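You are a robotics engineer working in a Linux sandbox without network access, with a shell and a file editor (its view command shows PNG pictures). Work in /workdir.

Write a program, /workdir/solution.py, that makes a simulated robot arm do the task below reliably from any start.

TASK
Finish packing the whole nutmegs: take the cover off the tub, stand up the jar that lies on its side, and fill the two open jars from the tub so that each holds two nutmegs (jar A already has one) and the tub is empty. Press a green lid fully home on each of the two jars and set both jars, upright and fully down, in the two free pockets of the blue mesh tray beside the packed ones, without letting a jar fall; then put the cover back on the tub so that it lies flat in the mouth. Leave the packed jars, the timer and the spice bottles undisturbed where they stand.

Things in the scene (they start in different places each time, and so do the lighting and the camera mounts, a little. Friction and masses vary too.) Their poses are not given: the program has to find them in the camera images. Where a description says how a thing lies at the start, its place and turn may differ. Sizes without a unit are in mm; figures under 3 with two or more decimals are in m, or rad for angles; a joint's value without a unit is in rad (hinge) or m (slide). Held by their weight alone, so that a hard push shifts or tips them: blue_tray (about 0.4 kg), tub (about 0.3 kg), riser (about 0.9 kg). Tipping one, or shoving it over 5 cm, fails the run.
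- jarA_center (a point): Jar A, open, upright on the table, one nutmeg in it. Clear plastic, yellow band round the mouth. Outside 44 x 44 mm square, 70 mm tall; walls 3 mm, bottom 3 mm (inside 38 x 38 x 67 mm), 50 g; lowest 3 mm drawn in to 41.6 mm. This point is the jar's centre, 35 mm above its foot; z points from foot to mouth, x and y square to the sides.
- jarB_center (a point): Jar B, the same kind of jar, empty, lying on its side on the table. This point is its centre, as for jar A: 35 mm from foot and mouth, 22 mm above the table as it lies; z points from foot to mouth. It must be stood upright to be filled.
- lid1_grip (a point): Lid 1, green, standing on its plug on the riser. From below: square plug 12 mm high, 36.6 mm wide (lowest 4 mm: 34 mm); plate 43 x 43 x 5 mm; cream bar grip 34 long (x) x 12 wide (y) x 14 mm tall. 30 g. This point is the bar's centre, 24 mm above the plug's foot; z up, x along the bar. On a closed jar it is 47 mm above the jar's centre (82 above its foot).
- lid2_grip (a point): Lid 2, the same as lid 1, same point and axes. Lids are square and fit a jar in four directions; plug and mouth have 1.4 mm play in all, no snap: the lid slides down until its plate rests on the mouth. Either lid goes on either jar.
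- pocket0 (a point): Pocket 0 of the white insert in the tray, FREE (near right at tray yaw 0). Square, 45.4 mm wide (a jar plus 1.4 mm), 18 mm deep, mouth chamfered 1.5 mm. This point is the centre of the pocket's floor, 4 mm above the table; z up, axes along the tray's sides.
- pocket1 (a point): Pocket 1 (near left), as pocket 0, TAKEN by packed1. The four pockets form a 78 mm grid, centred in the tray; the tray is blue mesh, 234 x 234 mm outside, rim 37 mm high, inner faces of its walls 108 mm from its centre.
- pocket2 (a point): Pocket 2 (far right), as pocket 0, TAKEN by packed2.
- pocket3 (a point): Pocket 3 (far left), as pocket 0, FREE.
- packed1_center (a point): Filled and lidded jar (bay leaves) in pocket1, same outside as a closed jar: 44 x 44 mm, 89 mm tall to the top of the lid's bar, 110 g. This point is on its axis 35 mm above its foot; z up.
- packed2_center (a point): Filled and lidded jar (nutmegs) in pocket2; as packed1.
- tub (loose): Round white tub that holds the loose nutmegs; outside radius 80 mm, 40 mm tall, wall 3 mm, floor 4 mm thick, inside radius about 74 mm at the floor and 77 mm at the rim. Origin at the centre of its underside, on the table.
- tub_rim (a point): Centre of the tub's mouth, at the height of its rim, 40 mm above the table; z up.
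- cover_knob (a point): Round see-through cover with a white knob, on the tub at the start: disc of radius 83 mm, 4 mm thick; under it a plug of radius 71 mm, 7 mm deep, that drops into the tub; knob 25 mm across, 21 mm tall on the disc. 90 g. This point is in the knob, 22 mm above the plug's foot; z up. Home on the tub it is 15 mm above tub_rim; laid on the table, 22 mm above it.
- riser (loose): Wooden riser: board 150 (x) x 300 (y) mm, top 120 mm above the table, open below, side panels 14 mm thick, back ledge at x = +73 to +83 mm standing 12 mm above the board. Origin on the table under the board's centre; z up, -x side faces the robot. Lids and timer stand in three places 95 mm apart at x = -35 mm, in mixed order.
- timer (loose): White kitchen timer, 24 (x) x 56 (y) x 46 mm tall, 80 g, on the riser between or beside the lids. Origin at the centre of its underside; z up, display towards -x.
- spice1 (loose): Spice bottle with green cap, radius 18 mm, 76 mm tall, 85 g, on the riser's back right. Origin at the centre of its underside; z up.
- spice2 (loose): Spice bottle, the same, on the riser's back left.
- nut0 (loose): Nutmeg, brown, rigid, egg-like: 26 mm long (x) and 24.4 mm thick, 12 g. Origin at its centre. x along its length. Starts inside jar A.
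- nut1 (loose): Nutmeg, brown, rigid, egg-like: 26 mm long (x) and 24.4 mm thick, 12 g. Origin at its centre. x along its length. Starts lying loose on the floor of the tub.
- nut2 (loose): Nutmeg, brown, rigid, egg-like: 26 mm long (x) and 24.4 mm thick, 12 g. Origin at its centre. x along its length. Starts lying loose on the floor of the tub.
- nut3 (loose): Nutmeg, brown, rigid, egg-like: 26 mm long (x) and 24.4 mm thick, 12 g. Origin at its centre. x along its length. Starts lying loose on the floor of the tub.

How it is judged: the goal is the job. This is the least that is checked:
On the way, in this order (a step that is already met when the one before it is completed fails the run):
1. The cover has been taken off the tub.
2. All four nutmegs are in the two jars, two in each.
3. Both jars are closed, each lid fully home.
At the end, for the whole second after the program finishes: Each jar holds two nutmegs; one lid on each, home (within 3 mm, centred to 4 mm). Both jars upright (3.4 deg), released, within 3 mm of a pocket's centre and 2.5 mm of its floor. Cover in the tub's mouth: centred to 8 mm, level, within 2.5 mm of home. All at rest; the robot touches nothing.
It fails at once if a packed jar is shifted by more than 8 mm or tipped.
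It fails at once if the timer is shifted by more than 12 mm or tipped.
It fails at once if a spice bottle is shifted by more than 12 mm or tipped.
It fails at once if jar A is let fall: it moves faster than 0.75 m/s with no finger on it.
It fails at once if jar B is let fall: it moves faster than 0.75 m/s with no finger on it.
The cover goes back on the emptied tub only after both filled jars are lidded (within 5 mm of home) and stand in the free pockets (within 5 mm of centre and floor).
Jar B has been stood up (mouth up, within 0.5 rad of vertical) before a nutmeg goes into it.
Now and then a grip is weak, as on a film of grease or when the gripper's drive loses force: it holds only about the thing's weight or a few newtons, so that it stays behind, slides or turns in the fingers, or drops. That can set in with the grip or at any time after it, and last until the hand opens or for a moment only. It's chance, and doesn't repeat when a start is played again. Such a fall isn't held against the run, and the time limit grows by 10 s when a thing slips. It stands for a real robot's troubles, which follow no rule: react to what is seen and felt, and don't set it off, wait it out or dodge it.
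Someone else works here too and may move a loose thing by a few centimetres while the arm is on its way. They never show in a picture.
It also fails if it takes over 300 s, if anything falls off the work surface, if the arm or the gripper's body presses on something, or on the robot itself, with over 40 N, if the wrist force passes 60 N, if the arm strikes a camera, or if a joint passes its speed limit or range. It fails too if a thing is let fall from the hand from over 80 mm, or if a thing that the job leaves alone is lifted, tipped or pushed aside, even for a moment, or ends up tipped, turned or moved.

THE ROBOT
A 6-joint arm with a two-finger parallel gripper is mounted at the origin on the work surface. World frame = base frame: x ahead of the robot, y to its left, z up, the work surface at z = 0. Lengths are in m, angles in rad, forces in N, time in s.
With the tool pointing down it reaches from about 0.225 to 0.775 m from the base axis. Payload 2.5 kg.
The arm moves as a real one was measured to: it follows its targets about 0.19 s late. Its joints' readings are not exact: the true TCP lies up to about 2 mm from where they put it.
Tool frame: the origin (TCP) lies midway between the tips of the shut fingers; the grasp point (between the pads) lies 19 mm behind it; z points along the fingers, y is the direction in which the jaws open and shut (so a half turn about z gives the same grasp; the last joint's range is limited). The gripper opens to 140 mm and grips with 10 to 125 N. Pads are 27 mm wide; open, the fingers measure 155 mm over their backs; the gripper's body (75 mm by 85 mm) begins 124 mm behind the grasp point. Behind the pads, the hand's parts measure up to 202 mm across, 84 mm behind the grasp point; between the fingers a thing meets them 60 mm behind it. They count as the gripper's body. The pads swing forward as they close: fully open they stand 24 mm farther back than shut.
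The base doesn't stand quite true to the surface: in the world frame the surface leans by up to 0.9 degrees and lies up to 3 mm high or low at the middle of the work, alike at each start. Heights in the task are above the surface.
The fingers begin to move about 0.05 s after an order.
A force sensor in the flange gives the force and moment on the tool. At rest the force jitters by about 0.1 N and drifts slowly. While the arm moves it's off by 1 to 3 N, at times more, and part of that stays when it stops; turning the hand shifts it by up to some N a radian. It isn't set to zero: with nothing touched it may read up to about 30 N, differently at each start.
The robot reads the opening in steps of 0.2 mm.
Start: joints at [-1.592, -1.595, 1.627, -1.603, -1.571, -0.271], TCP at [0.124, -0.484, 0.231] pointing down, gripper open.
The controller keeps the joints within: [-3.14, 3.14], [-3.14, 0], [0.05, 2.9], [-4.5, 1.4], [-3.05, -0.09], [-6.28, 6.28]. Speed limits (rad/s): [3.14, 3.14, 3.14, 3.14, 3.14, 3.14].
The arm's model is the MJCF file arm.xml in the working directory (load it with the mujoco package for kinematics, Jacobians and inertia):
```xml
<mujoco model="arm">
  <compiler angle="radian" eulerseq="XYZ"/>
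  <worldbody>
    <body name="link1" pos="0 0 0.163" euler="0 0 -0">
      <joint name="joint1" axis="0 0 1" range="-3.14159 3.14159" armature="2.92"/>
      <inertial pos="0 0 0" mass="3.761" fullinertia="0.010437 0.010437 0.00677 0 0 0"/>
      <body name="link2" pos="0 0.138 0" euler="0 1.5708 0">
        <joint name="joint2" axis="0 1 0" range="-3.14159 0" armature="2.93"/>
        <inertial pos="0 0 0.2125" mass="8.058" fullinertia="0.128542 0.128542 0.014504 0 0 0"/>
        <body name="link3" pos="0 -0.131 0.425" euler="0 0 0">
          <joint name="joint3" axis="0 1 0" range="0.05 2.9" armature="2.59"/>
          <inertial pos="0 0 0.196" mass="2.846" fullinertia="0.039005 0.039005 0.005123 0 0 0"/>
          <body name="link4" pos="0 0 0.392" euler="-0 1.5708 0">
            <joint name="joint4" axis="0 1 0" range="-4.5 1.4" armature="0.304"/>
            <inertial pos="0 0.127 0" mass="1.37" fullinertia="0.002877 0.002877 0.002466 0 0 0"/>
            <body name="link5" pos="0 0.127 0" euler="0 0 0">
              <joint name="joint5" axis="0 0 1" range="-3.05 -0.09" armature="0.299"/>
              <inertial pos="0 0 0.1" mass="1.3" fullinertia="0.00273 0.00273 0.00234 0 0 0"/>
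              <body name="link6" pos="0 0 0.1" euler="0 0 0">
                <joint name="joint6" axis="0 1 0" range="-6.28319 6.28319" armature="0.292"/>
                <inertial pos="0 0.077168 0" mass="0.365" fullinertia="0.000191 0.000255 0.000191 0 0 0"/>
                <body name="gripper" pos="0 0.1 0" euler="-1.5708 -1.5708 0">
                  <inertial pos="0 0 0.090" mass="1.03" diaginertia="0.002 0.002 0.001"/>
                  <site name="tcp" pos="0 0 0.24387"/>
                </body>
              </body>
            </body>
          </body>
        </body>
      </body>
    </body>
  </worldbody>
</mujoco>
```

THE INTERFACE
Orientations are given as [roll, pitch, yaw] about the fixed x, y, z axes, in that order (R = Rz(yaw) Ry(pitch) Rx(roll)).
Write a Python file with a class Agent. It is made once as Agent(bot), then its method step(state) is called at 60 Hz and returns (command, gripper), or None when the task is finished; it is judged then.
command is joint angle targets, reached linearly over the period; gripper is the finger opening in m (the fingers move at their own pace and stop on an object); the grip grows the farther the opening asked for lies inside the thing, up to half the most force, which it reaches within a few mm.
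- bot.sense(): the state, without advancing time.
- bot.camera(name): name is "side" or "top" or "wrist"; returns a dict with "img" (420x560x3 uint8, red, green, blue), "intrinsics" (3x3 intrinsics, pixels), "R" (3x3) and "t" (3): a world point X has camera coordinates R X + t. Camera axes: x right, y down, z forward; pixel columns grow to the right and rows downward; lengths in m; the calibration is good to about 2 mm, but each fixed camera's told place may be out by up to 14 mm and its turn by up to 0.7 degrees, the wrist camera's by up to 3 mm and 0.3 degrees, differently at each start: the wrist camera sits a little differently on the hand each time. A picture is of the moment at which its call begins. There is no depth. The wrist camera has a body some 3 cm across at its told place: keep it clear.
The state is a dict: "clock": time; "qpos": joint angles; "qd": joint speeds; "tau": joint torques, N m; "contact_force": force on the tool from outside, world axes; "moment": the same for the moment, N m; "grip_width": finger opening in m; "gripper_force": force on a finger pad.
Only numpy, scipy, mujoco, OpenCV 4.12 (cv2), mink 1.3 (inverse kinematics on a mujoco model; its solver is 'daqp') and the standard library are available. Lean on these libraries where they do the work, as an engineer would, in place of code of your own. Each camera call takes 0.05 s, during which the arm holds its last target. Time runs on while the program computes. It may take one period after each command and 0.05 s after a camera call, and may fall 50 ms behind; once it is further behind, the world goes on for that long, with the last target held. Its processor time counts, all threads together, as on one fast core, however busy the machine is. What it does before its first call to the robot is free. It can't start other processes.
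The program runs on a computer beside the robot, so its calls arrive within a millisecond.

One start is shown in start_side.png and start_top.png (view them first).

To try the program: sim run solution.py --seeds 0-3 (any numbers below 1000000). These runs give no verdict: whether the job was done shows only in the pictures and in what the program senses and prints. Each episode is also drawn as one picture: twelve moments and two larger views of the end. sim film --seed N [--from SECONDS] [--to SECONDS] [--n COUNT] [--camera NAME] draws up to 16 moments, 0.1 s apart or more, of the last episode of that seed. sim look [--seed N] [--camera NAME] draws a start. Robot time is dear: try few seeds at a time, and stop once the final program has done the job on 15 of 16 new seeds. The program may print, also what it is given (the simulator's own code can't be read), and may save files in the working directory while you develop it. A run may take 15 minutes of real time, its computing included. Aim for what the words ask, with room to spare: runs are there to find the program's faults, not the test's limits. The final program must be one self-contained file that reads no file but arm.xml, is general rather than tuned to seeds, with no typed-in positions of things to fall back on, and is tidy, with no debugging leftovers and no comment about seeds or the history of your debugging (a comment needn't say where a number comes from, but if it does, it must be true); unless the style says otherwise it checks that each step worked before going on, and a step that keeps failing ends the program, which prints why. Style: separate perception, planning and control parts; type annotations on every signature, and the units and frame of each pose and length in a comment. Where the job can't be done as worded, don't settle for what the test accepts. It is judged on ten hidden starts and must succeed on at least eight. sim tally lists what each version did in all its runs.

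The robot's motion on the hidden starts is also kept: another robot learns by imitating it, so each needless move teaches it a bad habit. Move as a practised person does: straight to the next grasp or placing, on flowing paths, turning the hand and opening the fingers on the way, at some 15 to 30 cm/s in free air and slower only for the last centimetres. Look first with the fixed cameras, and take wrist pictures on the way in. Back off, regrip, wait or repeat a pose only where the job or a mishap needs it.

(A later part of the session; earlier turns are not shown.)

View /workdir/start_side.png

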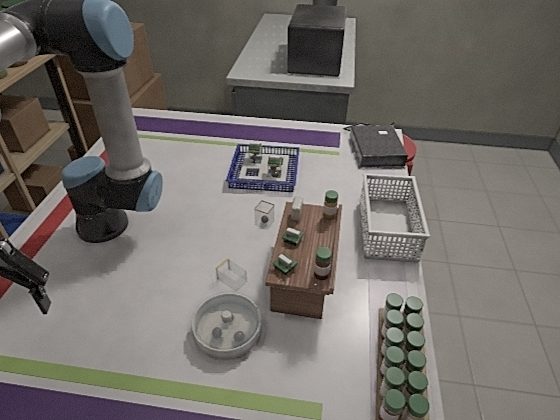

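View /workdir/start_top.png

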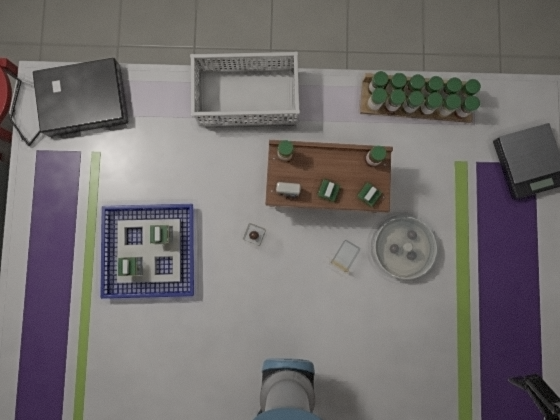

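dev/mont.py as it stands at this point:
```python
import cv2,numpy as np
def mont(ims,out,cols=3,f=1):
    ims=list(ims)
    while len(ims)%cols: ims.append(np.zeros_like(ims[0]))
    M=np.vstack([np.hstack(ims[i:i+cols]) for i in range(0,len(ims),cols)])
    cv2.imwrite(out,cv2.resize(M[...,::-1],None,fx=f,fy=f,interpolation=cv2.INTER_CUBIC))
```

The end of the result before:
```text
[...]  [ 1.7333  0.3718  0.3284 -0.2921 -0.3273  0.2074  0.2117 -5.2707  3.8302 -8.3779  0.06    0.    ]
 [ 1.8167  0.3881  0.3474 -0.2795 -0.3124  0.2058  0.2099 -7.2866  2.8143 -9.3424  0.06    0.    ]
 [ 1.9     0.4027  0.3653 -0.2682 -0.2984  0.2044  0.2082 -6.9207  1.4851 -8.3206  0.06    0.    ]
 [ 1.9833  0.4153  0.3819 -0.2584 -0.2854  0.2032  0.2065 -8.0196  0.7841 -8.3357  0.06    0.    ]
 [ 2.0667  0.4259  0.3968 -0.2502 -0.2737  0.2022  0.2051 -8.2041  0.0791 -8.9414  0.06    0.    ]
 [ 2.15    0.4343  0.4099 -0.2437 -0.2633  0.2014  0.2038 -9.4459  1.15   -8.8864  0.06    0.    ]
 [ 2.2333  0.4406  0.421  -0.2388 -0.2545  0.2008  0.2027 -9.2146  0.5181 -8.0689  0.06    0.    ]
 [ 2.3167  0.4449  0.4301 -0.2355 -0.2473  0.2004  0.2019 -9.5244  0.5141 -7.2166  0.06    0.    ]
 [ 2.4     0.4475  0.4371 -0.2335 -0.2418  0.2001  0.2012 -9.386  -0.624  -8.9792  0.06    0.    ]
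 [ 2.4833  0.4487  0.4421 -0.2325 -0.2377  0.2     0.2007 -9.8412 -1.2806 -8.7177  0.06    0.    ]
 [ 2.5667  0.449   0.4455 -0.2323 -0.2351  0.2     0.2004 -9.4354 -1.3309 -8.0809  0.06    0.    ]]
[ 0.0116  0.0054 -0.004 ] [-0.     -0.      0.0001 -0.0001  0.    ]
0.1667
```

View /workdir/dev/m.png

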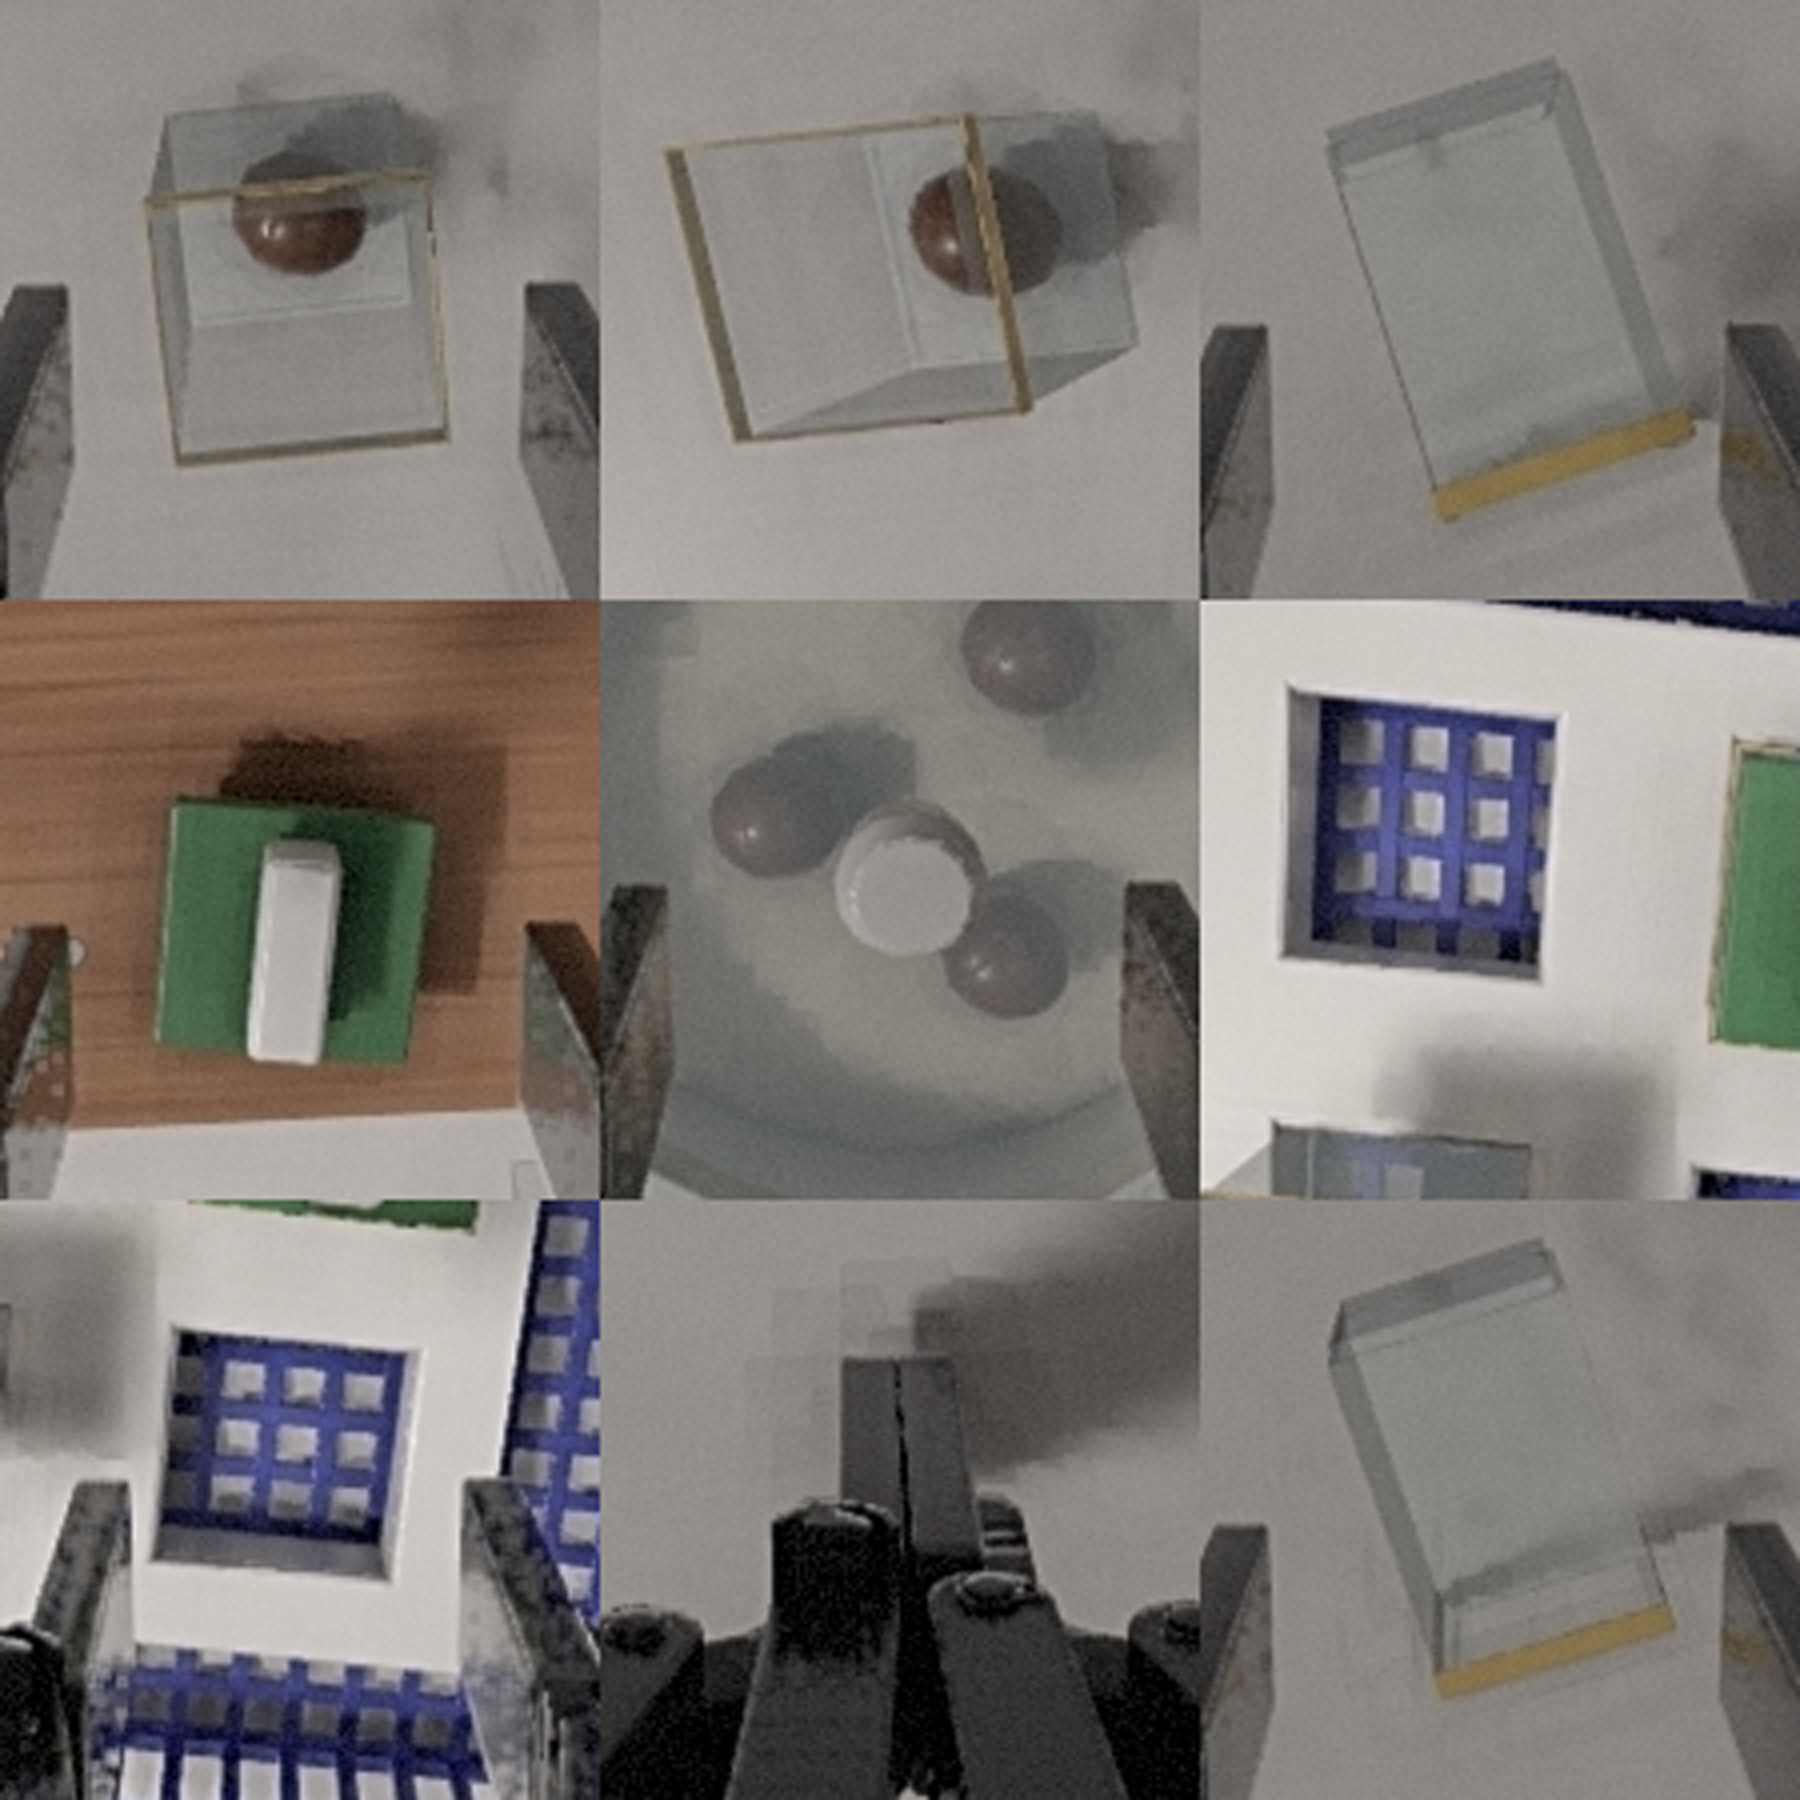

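```bash
cd /workdir; mkdir -p dev/starts; cat dev/core.py > dev/p2.py; cat >> dev/p2.py <<'E'
class Agent(Base):
    def run(s):
        c=s.pic('top'); s.pic('side'); s.pic()
        s.out=f"dev/starts/{int(c['img'].sum())}.pkl"; print(s.out)
        yield
E
sim run dev/p2.py --seeds 0-23 > dev/p2.out; python - <<'E'
import re,os
t=open('dev/p2.out').read()
for s,f in re.findall(r'seed (\d+): ran.*?(dev/starts/\d+.pkl)',t,re.S): os.rename(f,f'dev/starts/s{s}.pkl')
E
ls dev/starts
cat dev/core.py > dev/p3.py; cat >> dev/p3.py <<'E'
class Agent(Base):
    def run(s):
        c=s.pic('top'); s.pic()
        s.out=f"dev/t{int(c['img'].sum())}.pkl"; print(s.out)
        for g in [.1,.06,.044,.024,.012,0]:
            s.grip=g; yield from s.wait(.35); s.pic()
        for x,y in [(.3,-.35),(.28,.15)]:
            yield from s.move([x,y,.05,0,0]);  yield from s.move([x,y,.004,0,0],wait=.3)
            yield from s.touch(v=.005,thr=2)
            yield from s.move([x,y,.05,0,0])
E
sim run dev/p3.py --seeds 1-3
```

```bash
cd /workdir/dev; python -c "
import pickle;from mont import *
from scipy.optimize import least_squares
from scipy.signal import lfilter
np.set_printoptions(precision=4,suppress=True,linewidth=170)
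D=pickle.load(open('p1.pkl','rb')); P=D['pics']; L=np.array(D['log'])
for c in P[2:8]:
  p,R=c['fk']; print(R.T@(-c['R'].T@c['t']-p)*1000,(R.T@c['R'].T)[:,2])
t=np.arange(.2,12,1/600); u=np.interp(t-1/60,L[:,0],L[:,1]); 
# hold across gaps
def sim(a):
  y=np.interp(t-a[0],t,u)-u[0]
  for tau in a[1:]:
    k=1-np.exp(-1/600/abs(tau)); y=lfilter([k],[1,k-1],y)
  m=(L[:,0]>.3)&(L[:,0]<11.5); return np.interp(L[m,0],t,y+u[0])-L[m,6]
r=least_squares(sim,[.03,.1,.03]);print(r.x,r.fun.std())
S=[pickle.load(open(f'starts/s{s}.pkl','rb'))['pics'] for s in range(24)]
mont([s[0]['img'][190:300,210:400] for s in S[:12]],'m.png',3,3.2)
mont([s[1]['img'][180:310,180:320] for s in S[:12]],'m2.png',4,3.2)
"
```

View /workdir/dev/m.png

View /workdir/dev/m2.png

```text
s0.pkl
s1.pkl
s10.pkl
s11.pkl
s12.pkl
s13.pkl
s14.pkl
s15.pkl
s16.pkl
s17.pkl
s18.pkl
s19.pkl
s2.pkl
s20.pkl
s21.pkl
s22.pkl
s23.pkl
s3.pkl
s4.pkl
s5.pkl
s6.pkl
s7.pkl
s8.pkl
s9.pkl
seed 1: ran (14.22 s)
  peaks (forces smoothed over 0.04 s; joint_speed as a share of its limit): {'wrist_N': 16.94, 'joint_speed': 0.3}
  printed:
    dev/t80609548.pkl
    touch [ 0.3    -0.35   -0.0023] -0.0031666666666666596 6.5167
    touch [0.28   0.15   0.0002] -0.0006666666666666612 12.1167
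seed 2: ran (14.22 s)
  peaks (forces smoothed over 0.04 s; joint_speed as a share of its limit): {'wrist_N': 16.91, 'joint_speed': 0.3}
  printed:
    dev/t71831869.pkl
    touch [ 0.3    -0.35   -0.0023] -0.0031666666666666596 6.5167
    touch [0.28   0.15   0.0002] -0.0006666666666666612 12.1167
seed 3: ran (14.22 s)
  peaks (forces smoothed over 0.04 s; joint_speed as a share of its limit): {'wrist_N': 16.82, 'joint_speed': 0.3}; upsets: ['jarB was moved 25 mm at 8.8 s']
  printed:
    dev/t81025160.pkl
    touch [ 0.3    -0.35   -0.0023] -0.0031666666666666596 6.5167
    touch [0.28   0.15   0.0003] -0.0006666666666666612 12.1167
seed 1 drawn, picture: /workdir/pics/film_31_1.png
seed 2 drawn, picture: /workdir/pics/film_31_2.png
seed 3 drawn, picture: /workdir/pics/film_31_3.png
3 run
```

```text
[  83.6381   -3.3774 -223.5279] [-0.2467  0.0001  0.9691]
[  83.6306   -3.3968 -223.5198] [-0.2468  0.      0.9691]
[  83.6311   -3.3921 -223.523 ] [-0.2467 -0.      0.9691]
[  83.6163   -3.3755 -223.5266] [-0.2467  0.      0.9691]
[  83.6385   -3.3875 -223.4891] [-0.2468 -0.      0.9691]
[  83.6303   -3.3367 -223.5103] [-0.2467  0.      0.9691]
[0.0309 0.0744 0.0744] 0.0002690485466706072
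```

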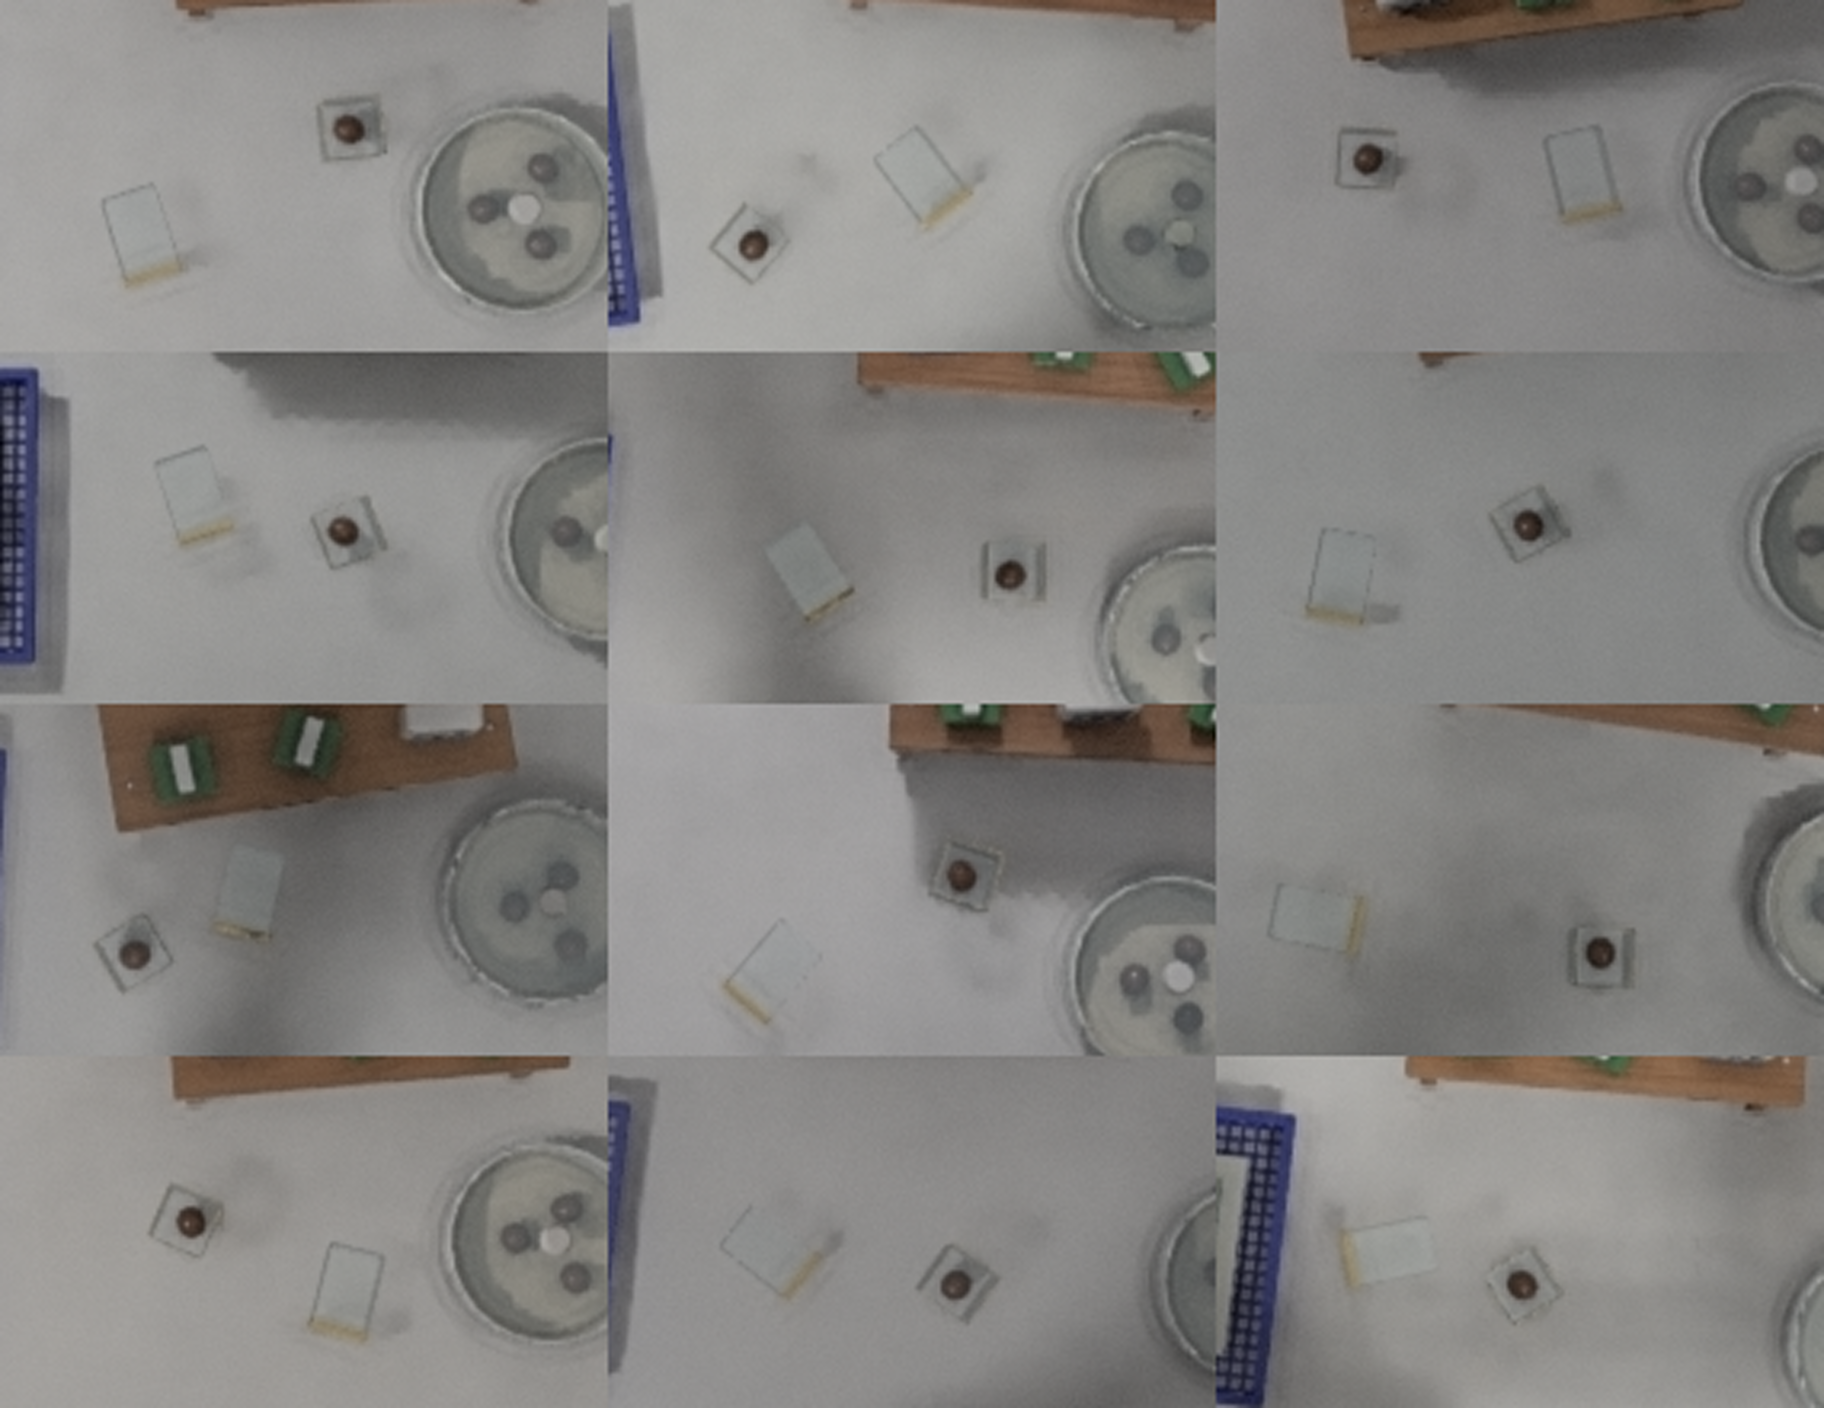

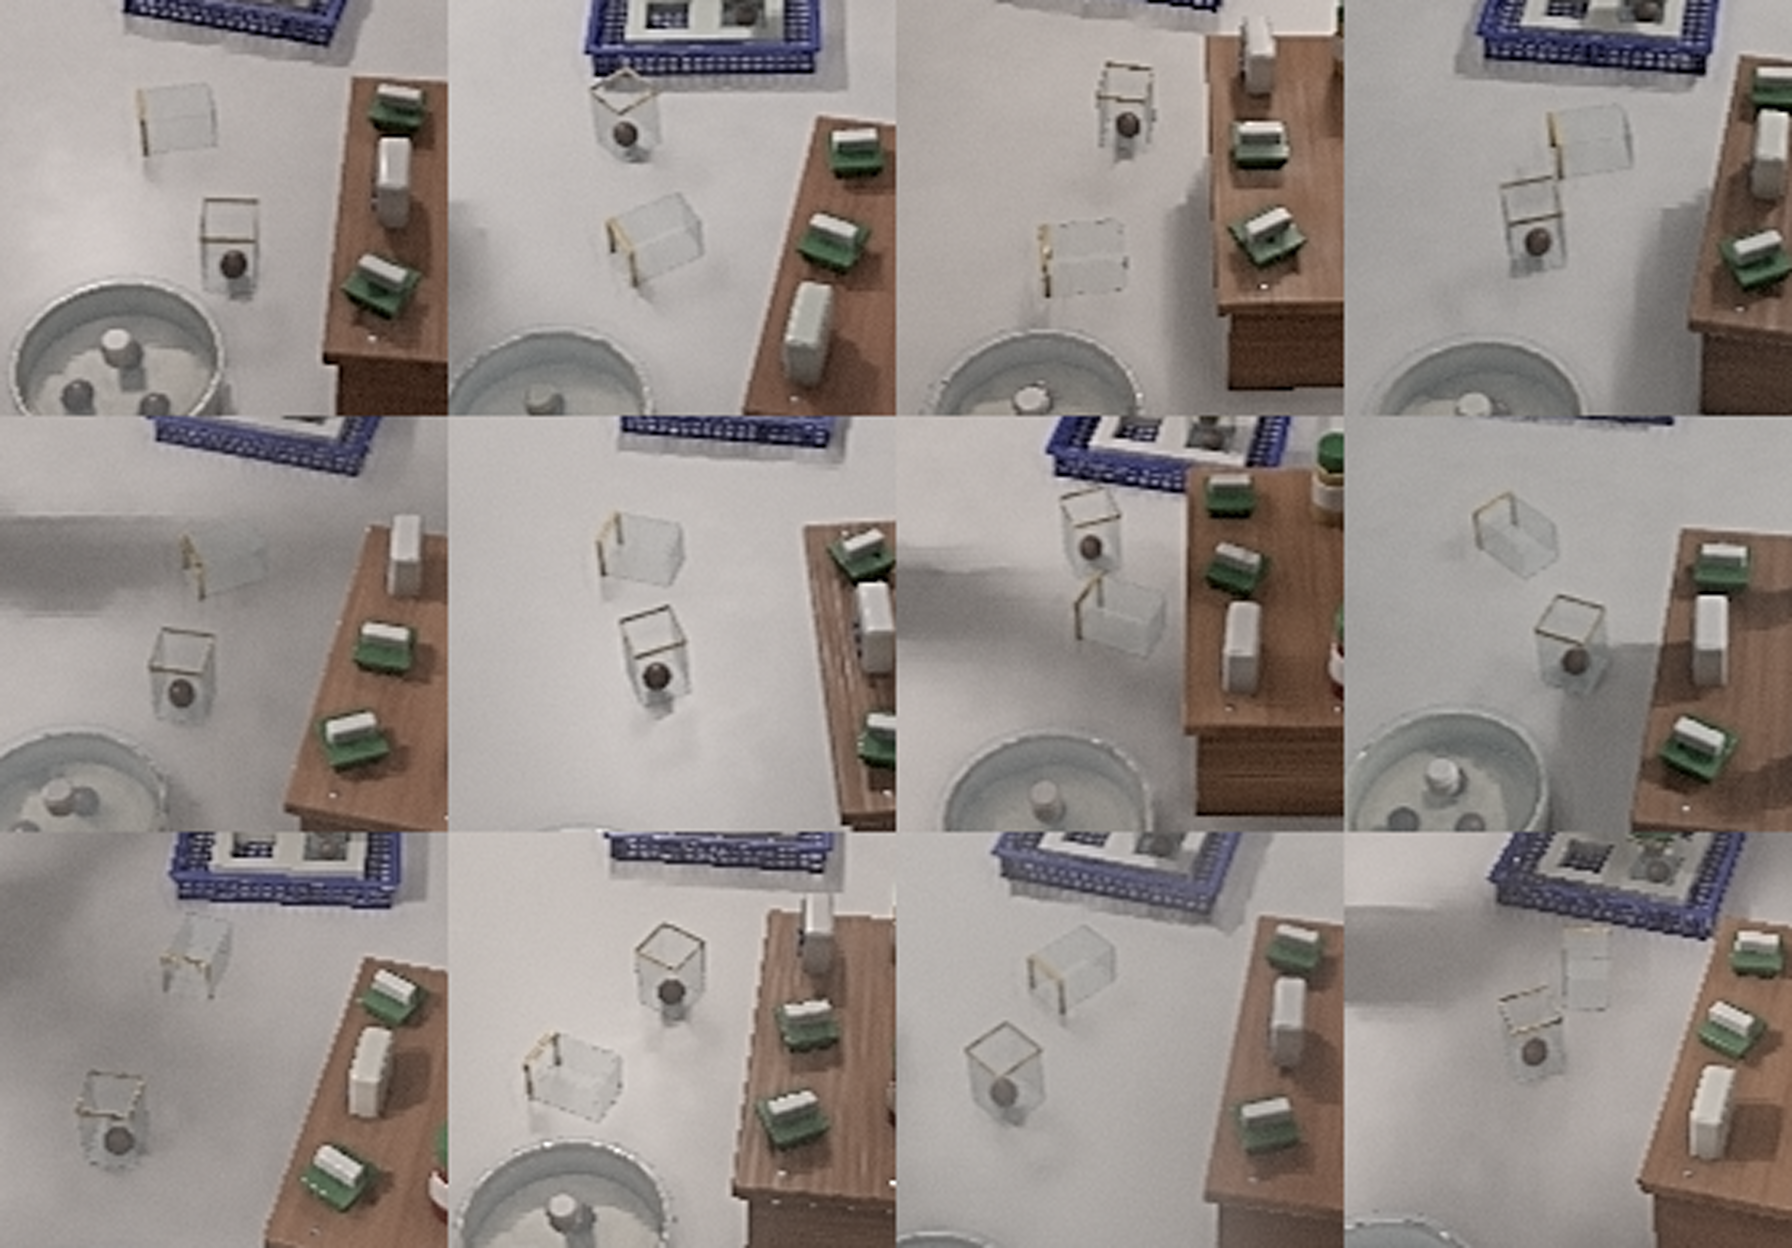

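```bash
cd /workdir/dev; cat > f.py <<'E'
import pickle;from mont import *
P=pickle.load(open('p1.pkl','rb'))['pics']
S=[pickle.load(open(f'starts/s{s}.pkl','rb'))['pics'] for s in range(24)]
def feats(img):
    f=img.astype(np.float32); s=f[::6,::6].reshape(-1,3); g=s[(s.max(1)-s.min(1)<.15*s.max(1))&(s.max(1)>70)]; w=np.median(g,0); f*=150/w
    r,g,b=cv2.split(f); n=(r+g+b)/3+25
    return dict(y=(np.minimum(r,g)-b-.7*np.maximum(r-g,0))/n*1200,red=(r-g)/n*500,tint=128+cv2.GaussianBlur((g+b-2*r)/n,(0,0),1)*1500)
ims=[]
for im in [S[4][0]['img'],S[19][0]['img'],P[8]['img'],P[9]['img']]:
    for k,v in feats(im).items(): ims.append(np.repeat(np.clip(v,0,255).astype(np.uint8)[...,None],3,2))
mont(ims,'m.png',3)
import glob
T=[pickle.load(open(f,'rb'))['pics'] for f in glob.glob('t*.pkl')]
mont([S[i][2]['img'][235:305,x:x+70] for x in (100,420) for i in range(0,8)]+[S[i][2]['img'][235:305,x:x+70] for x in (100,420) for i in range(8,16)]+[c['img'][225:295,x-35:x+35] for t in T for c,x in zip(t[2:8]+t[2:4],[195,235,250,270,290,295,390,350])],'m2.png',8,3.3)
E
python f.py
```

View /workdir/dev/m.png

View /workdir/dev/m2.png

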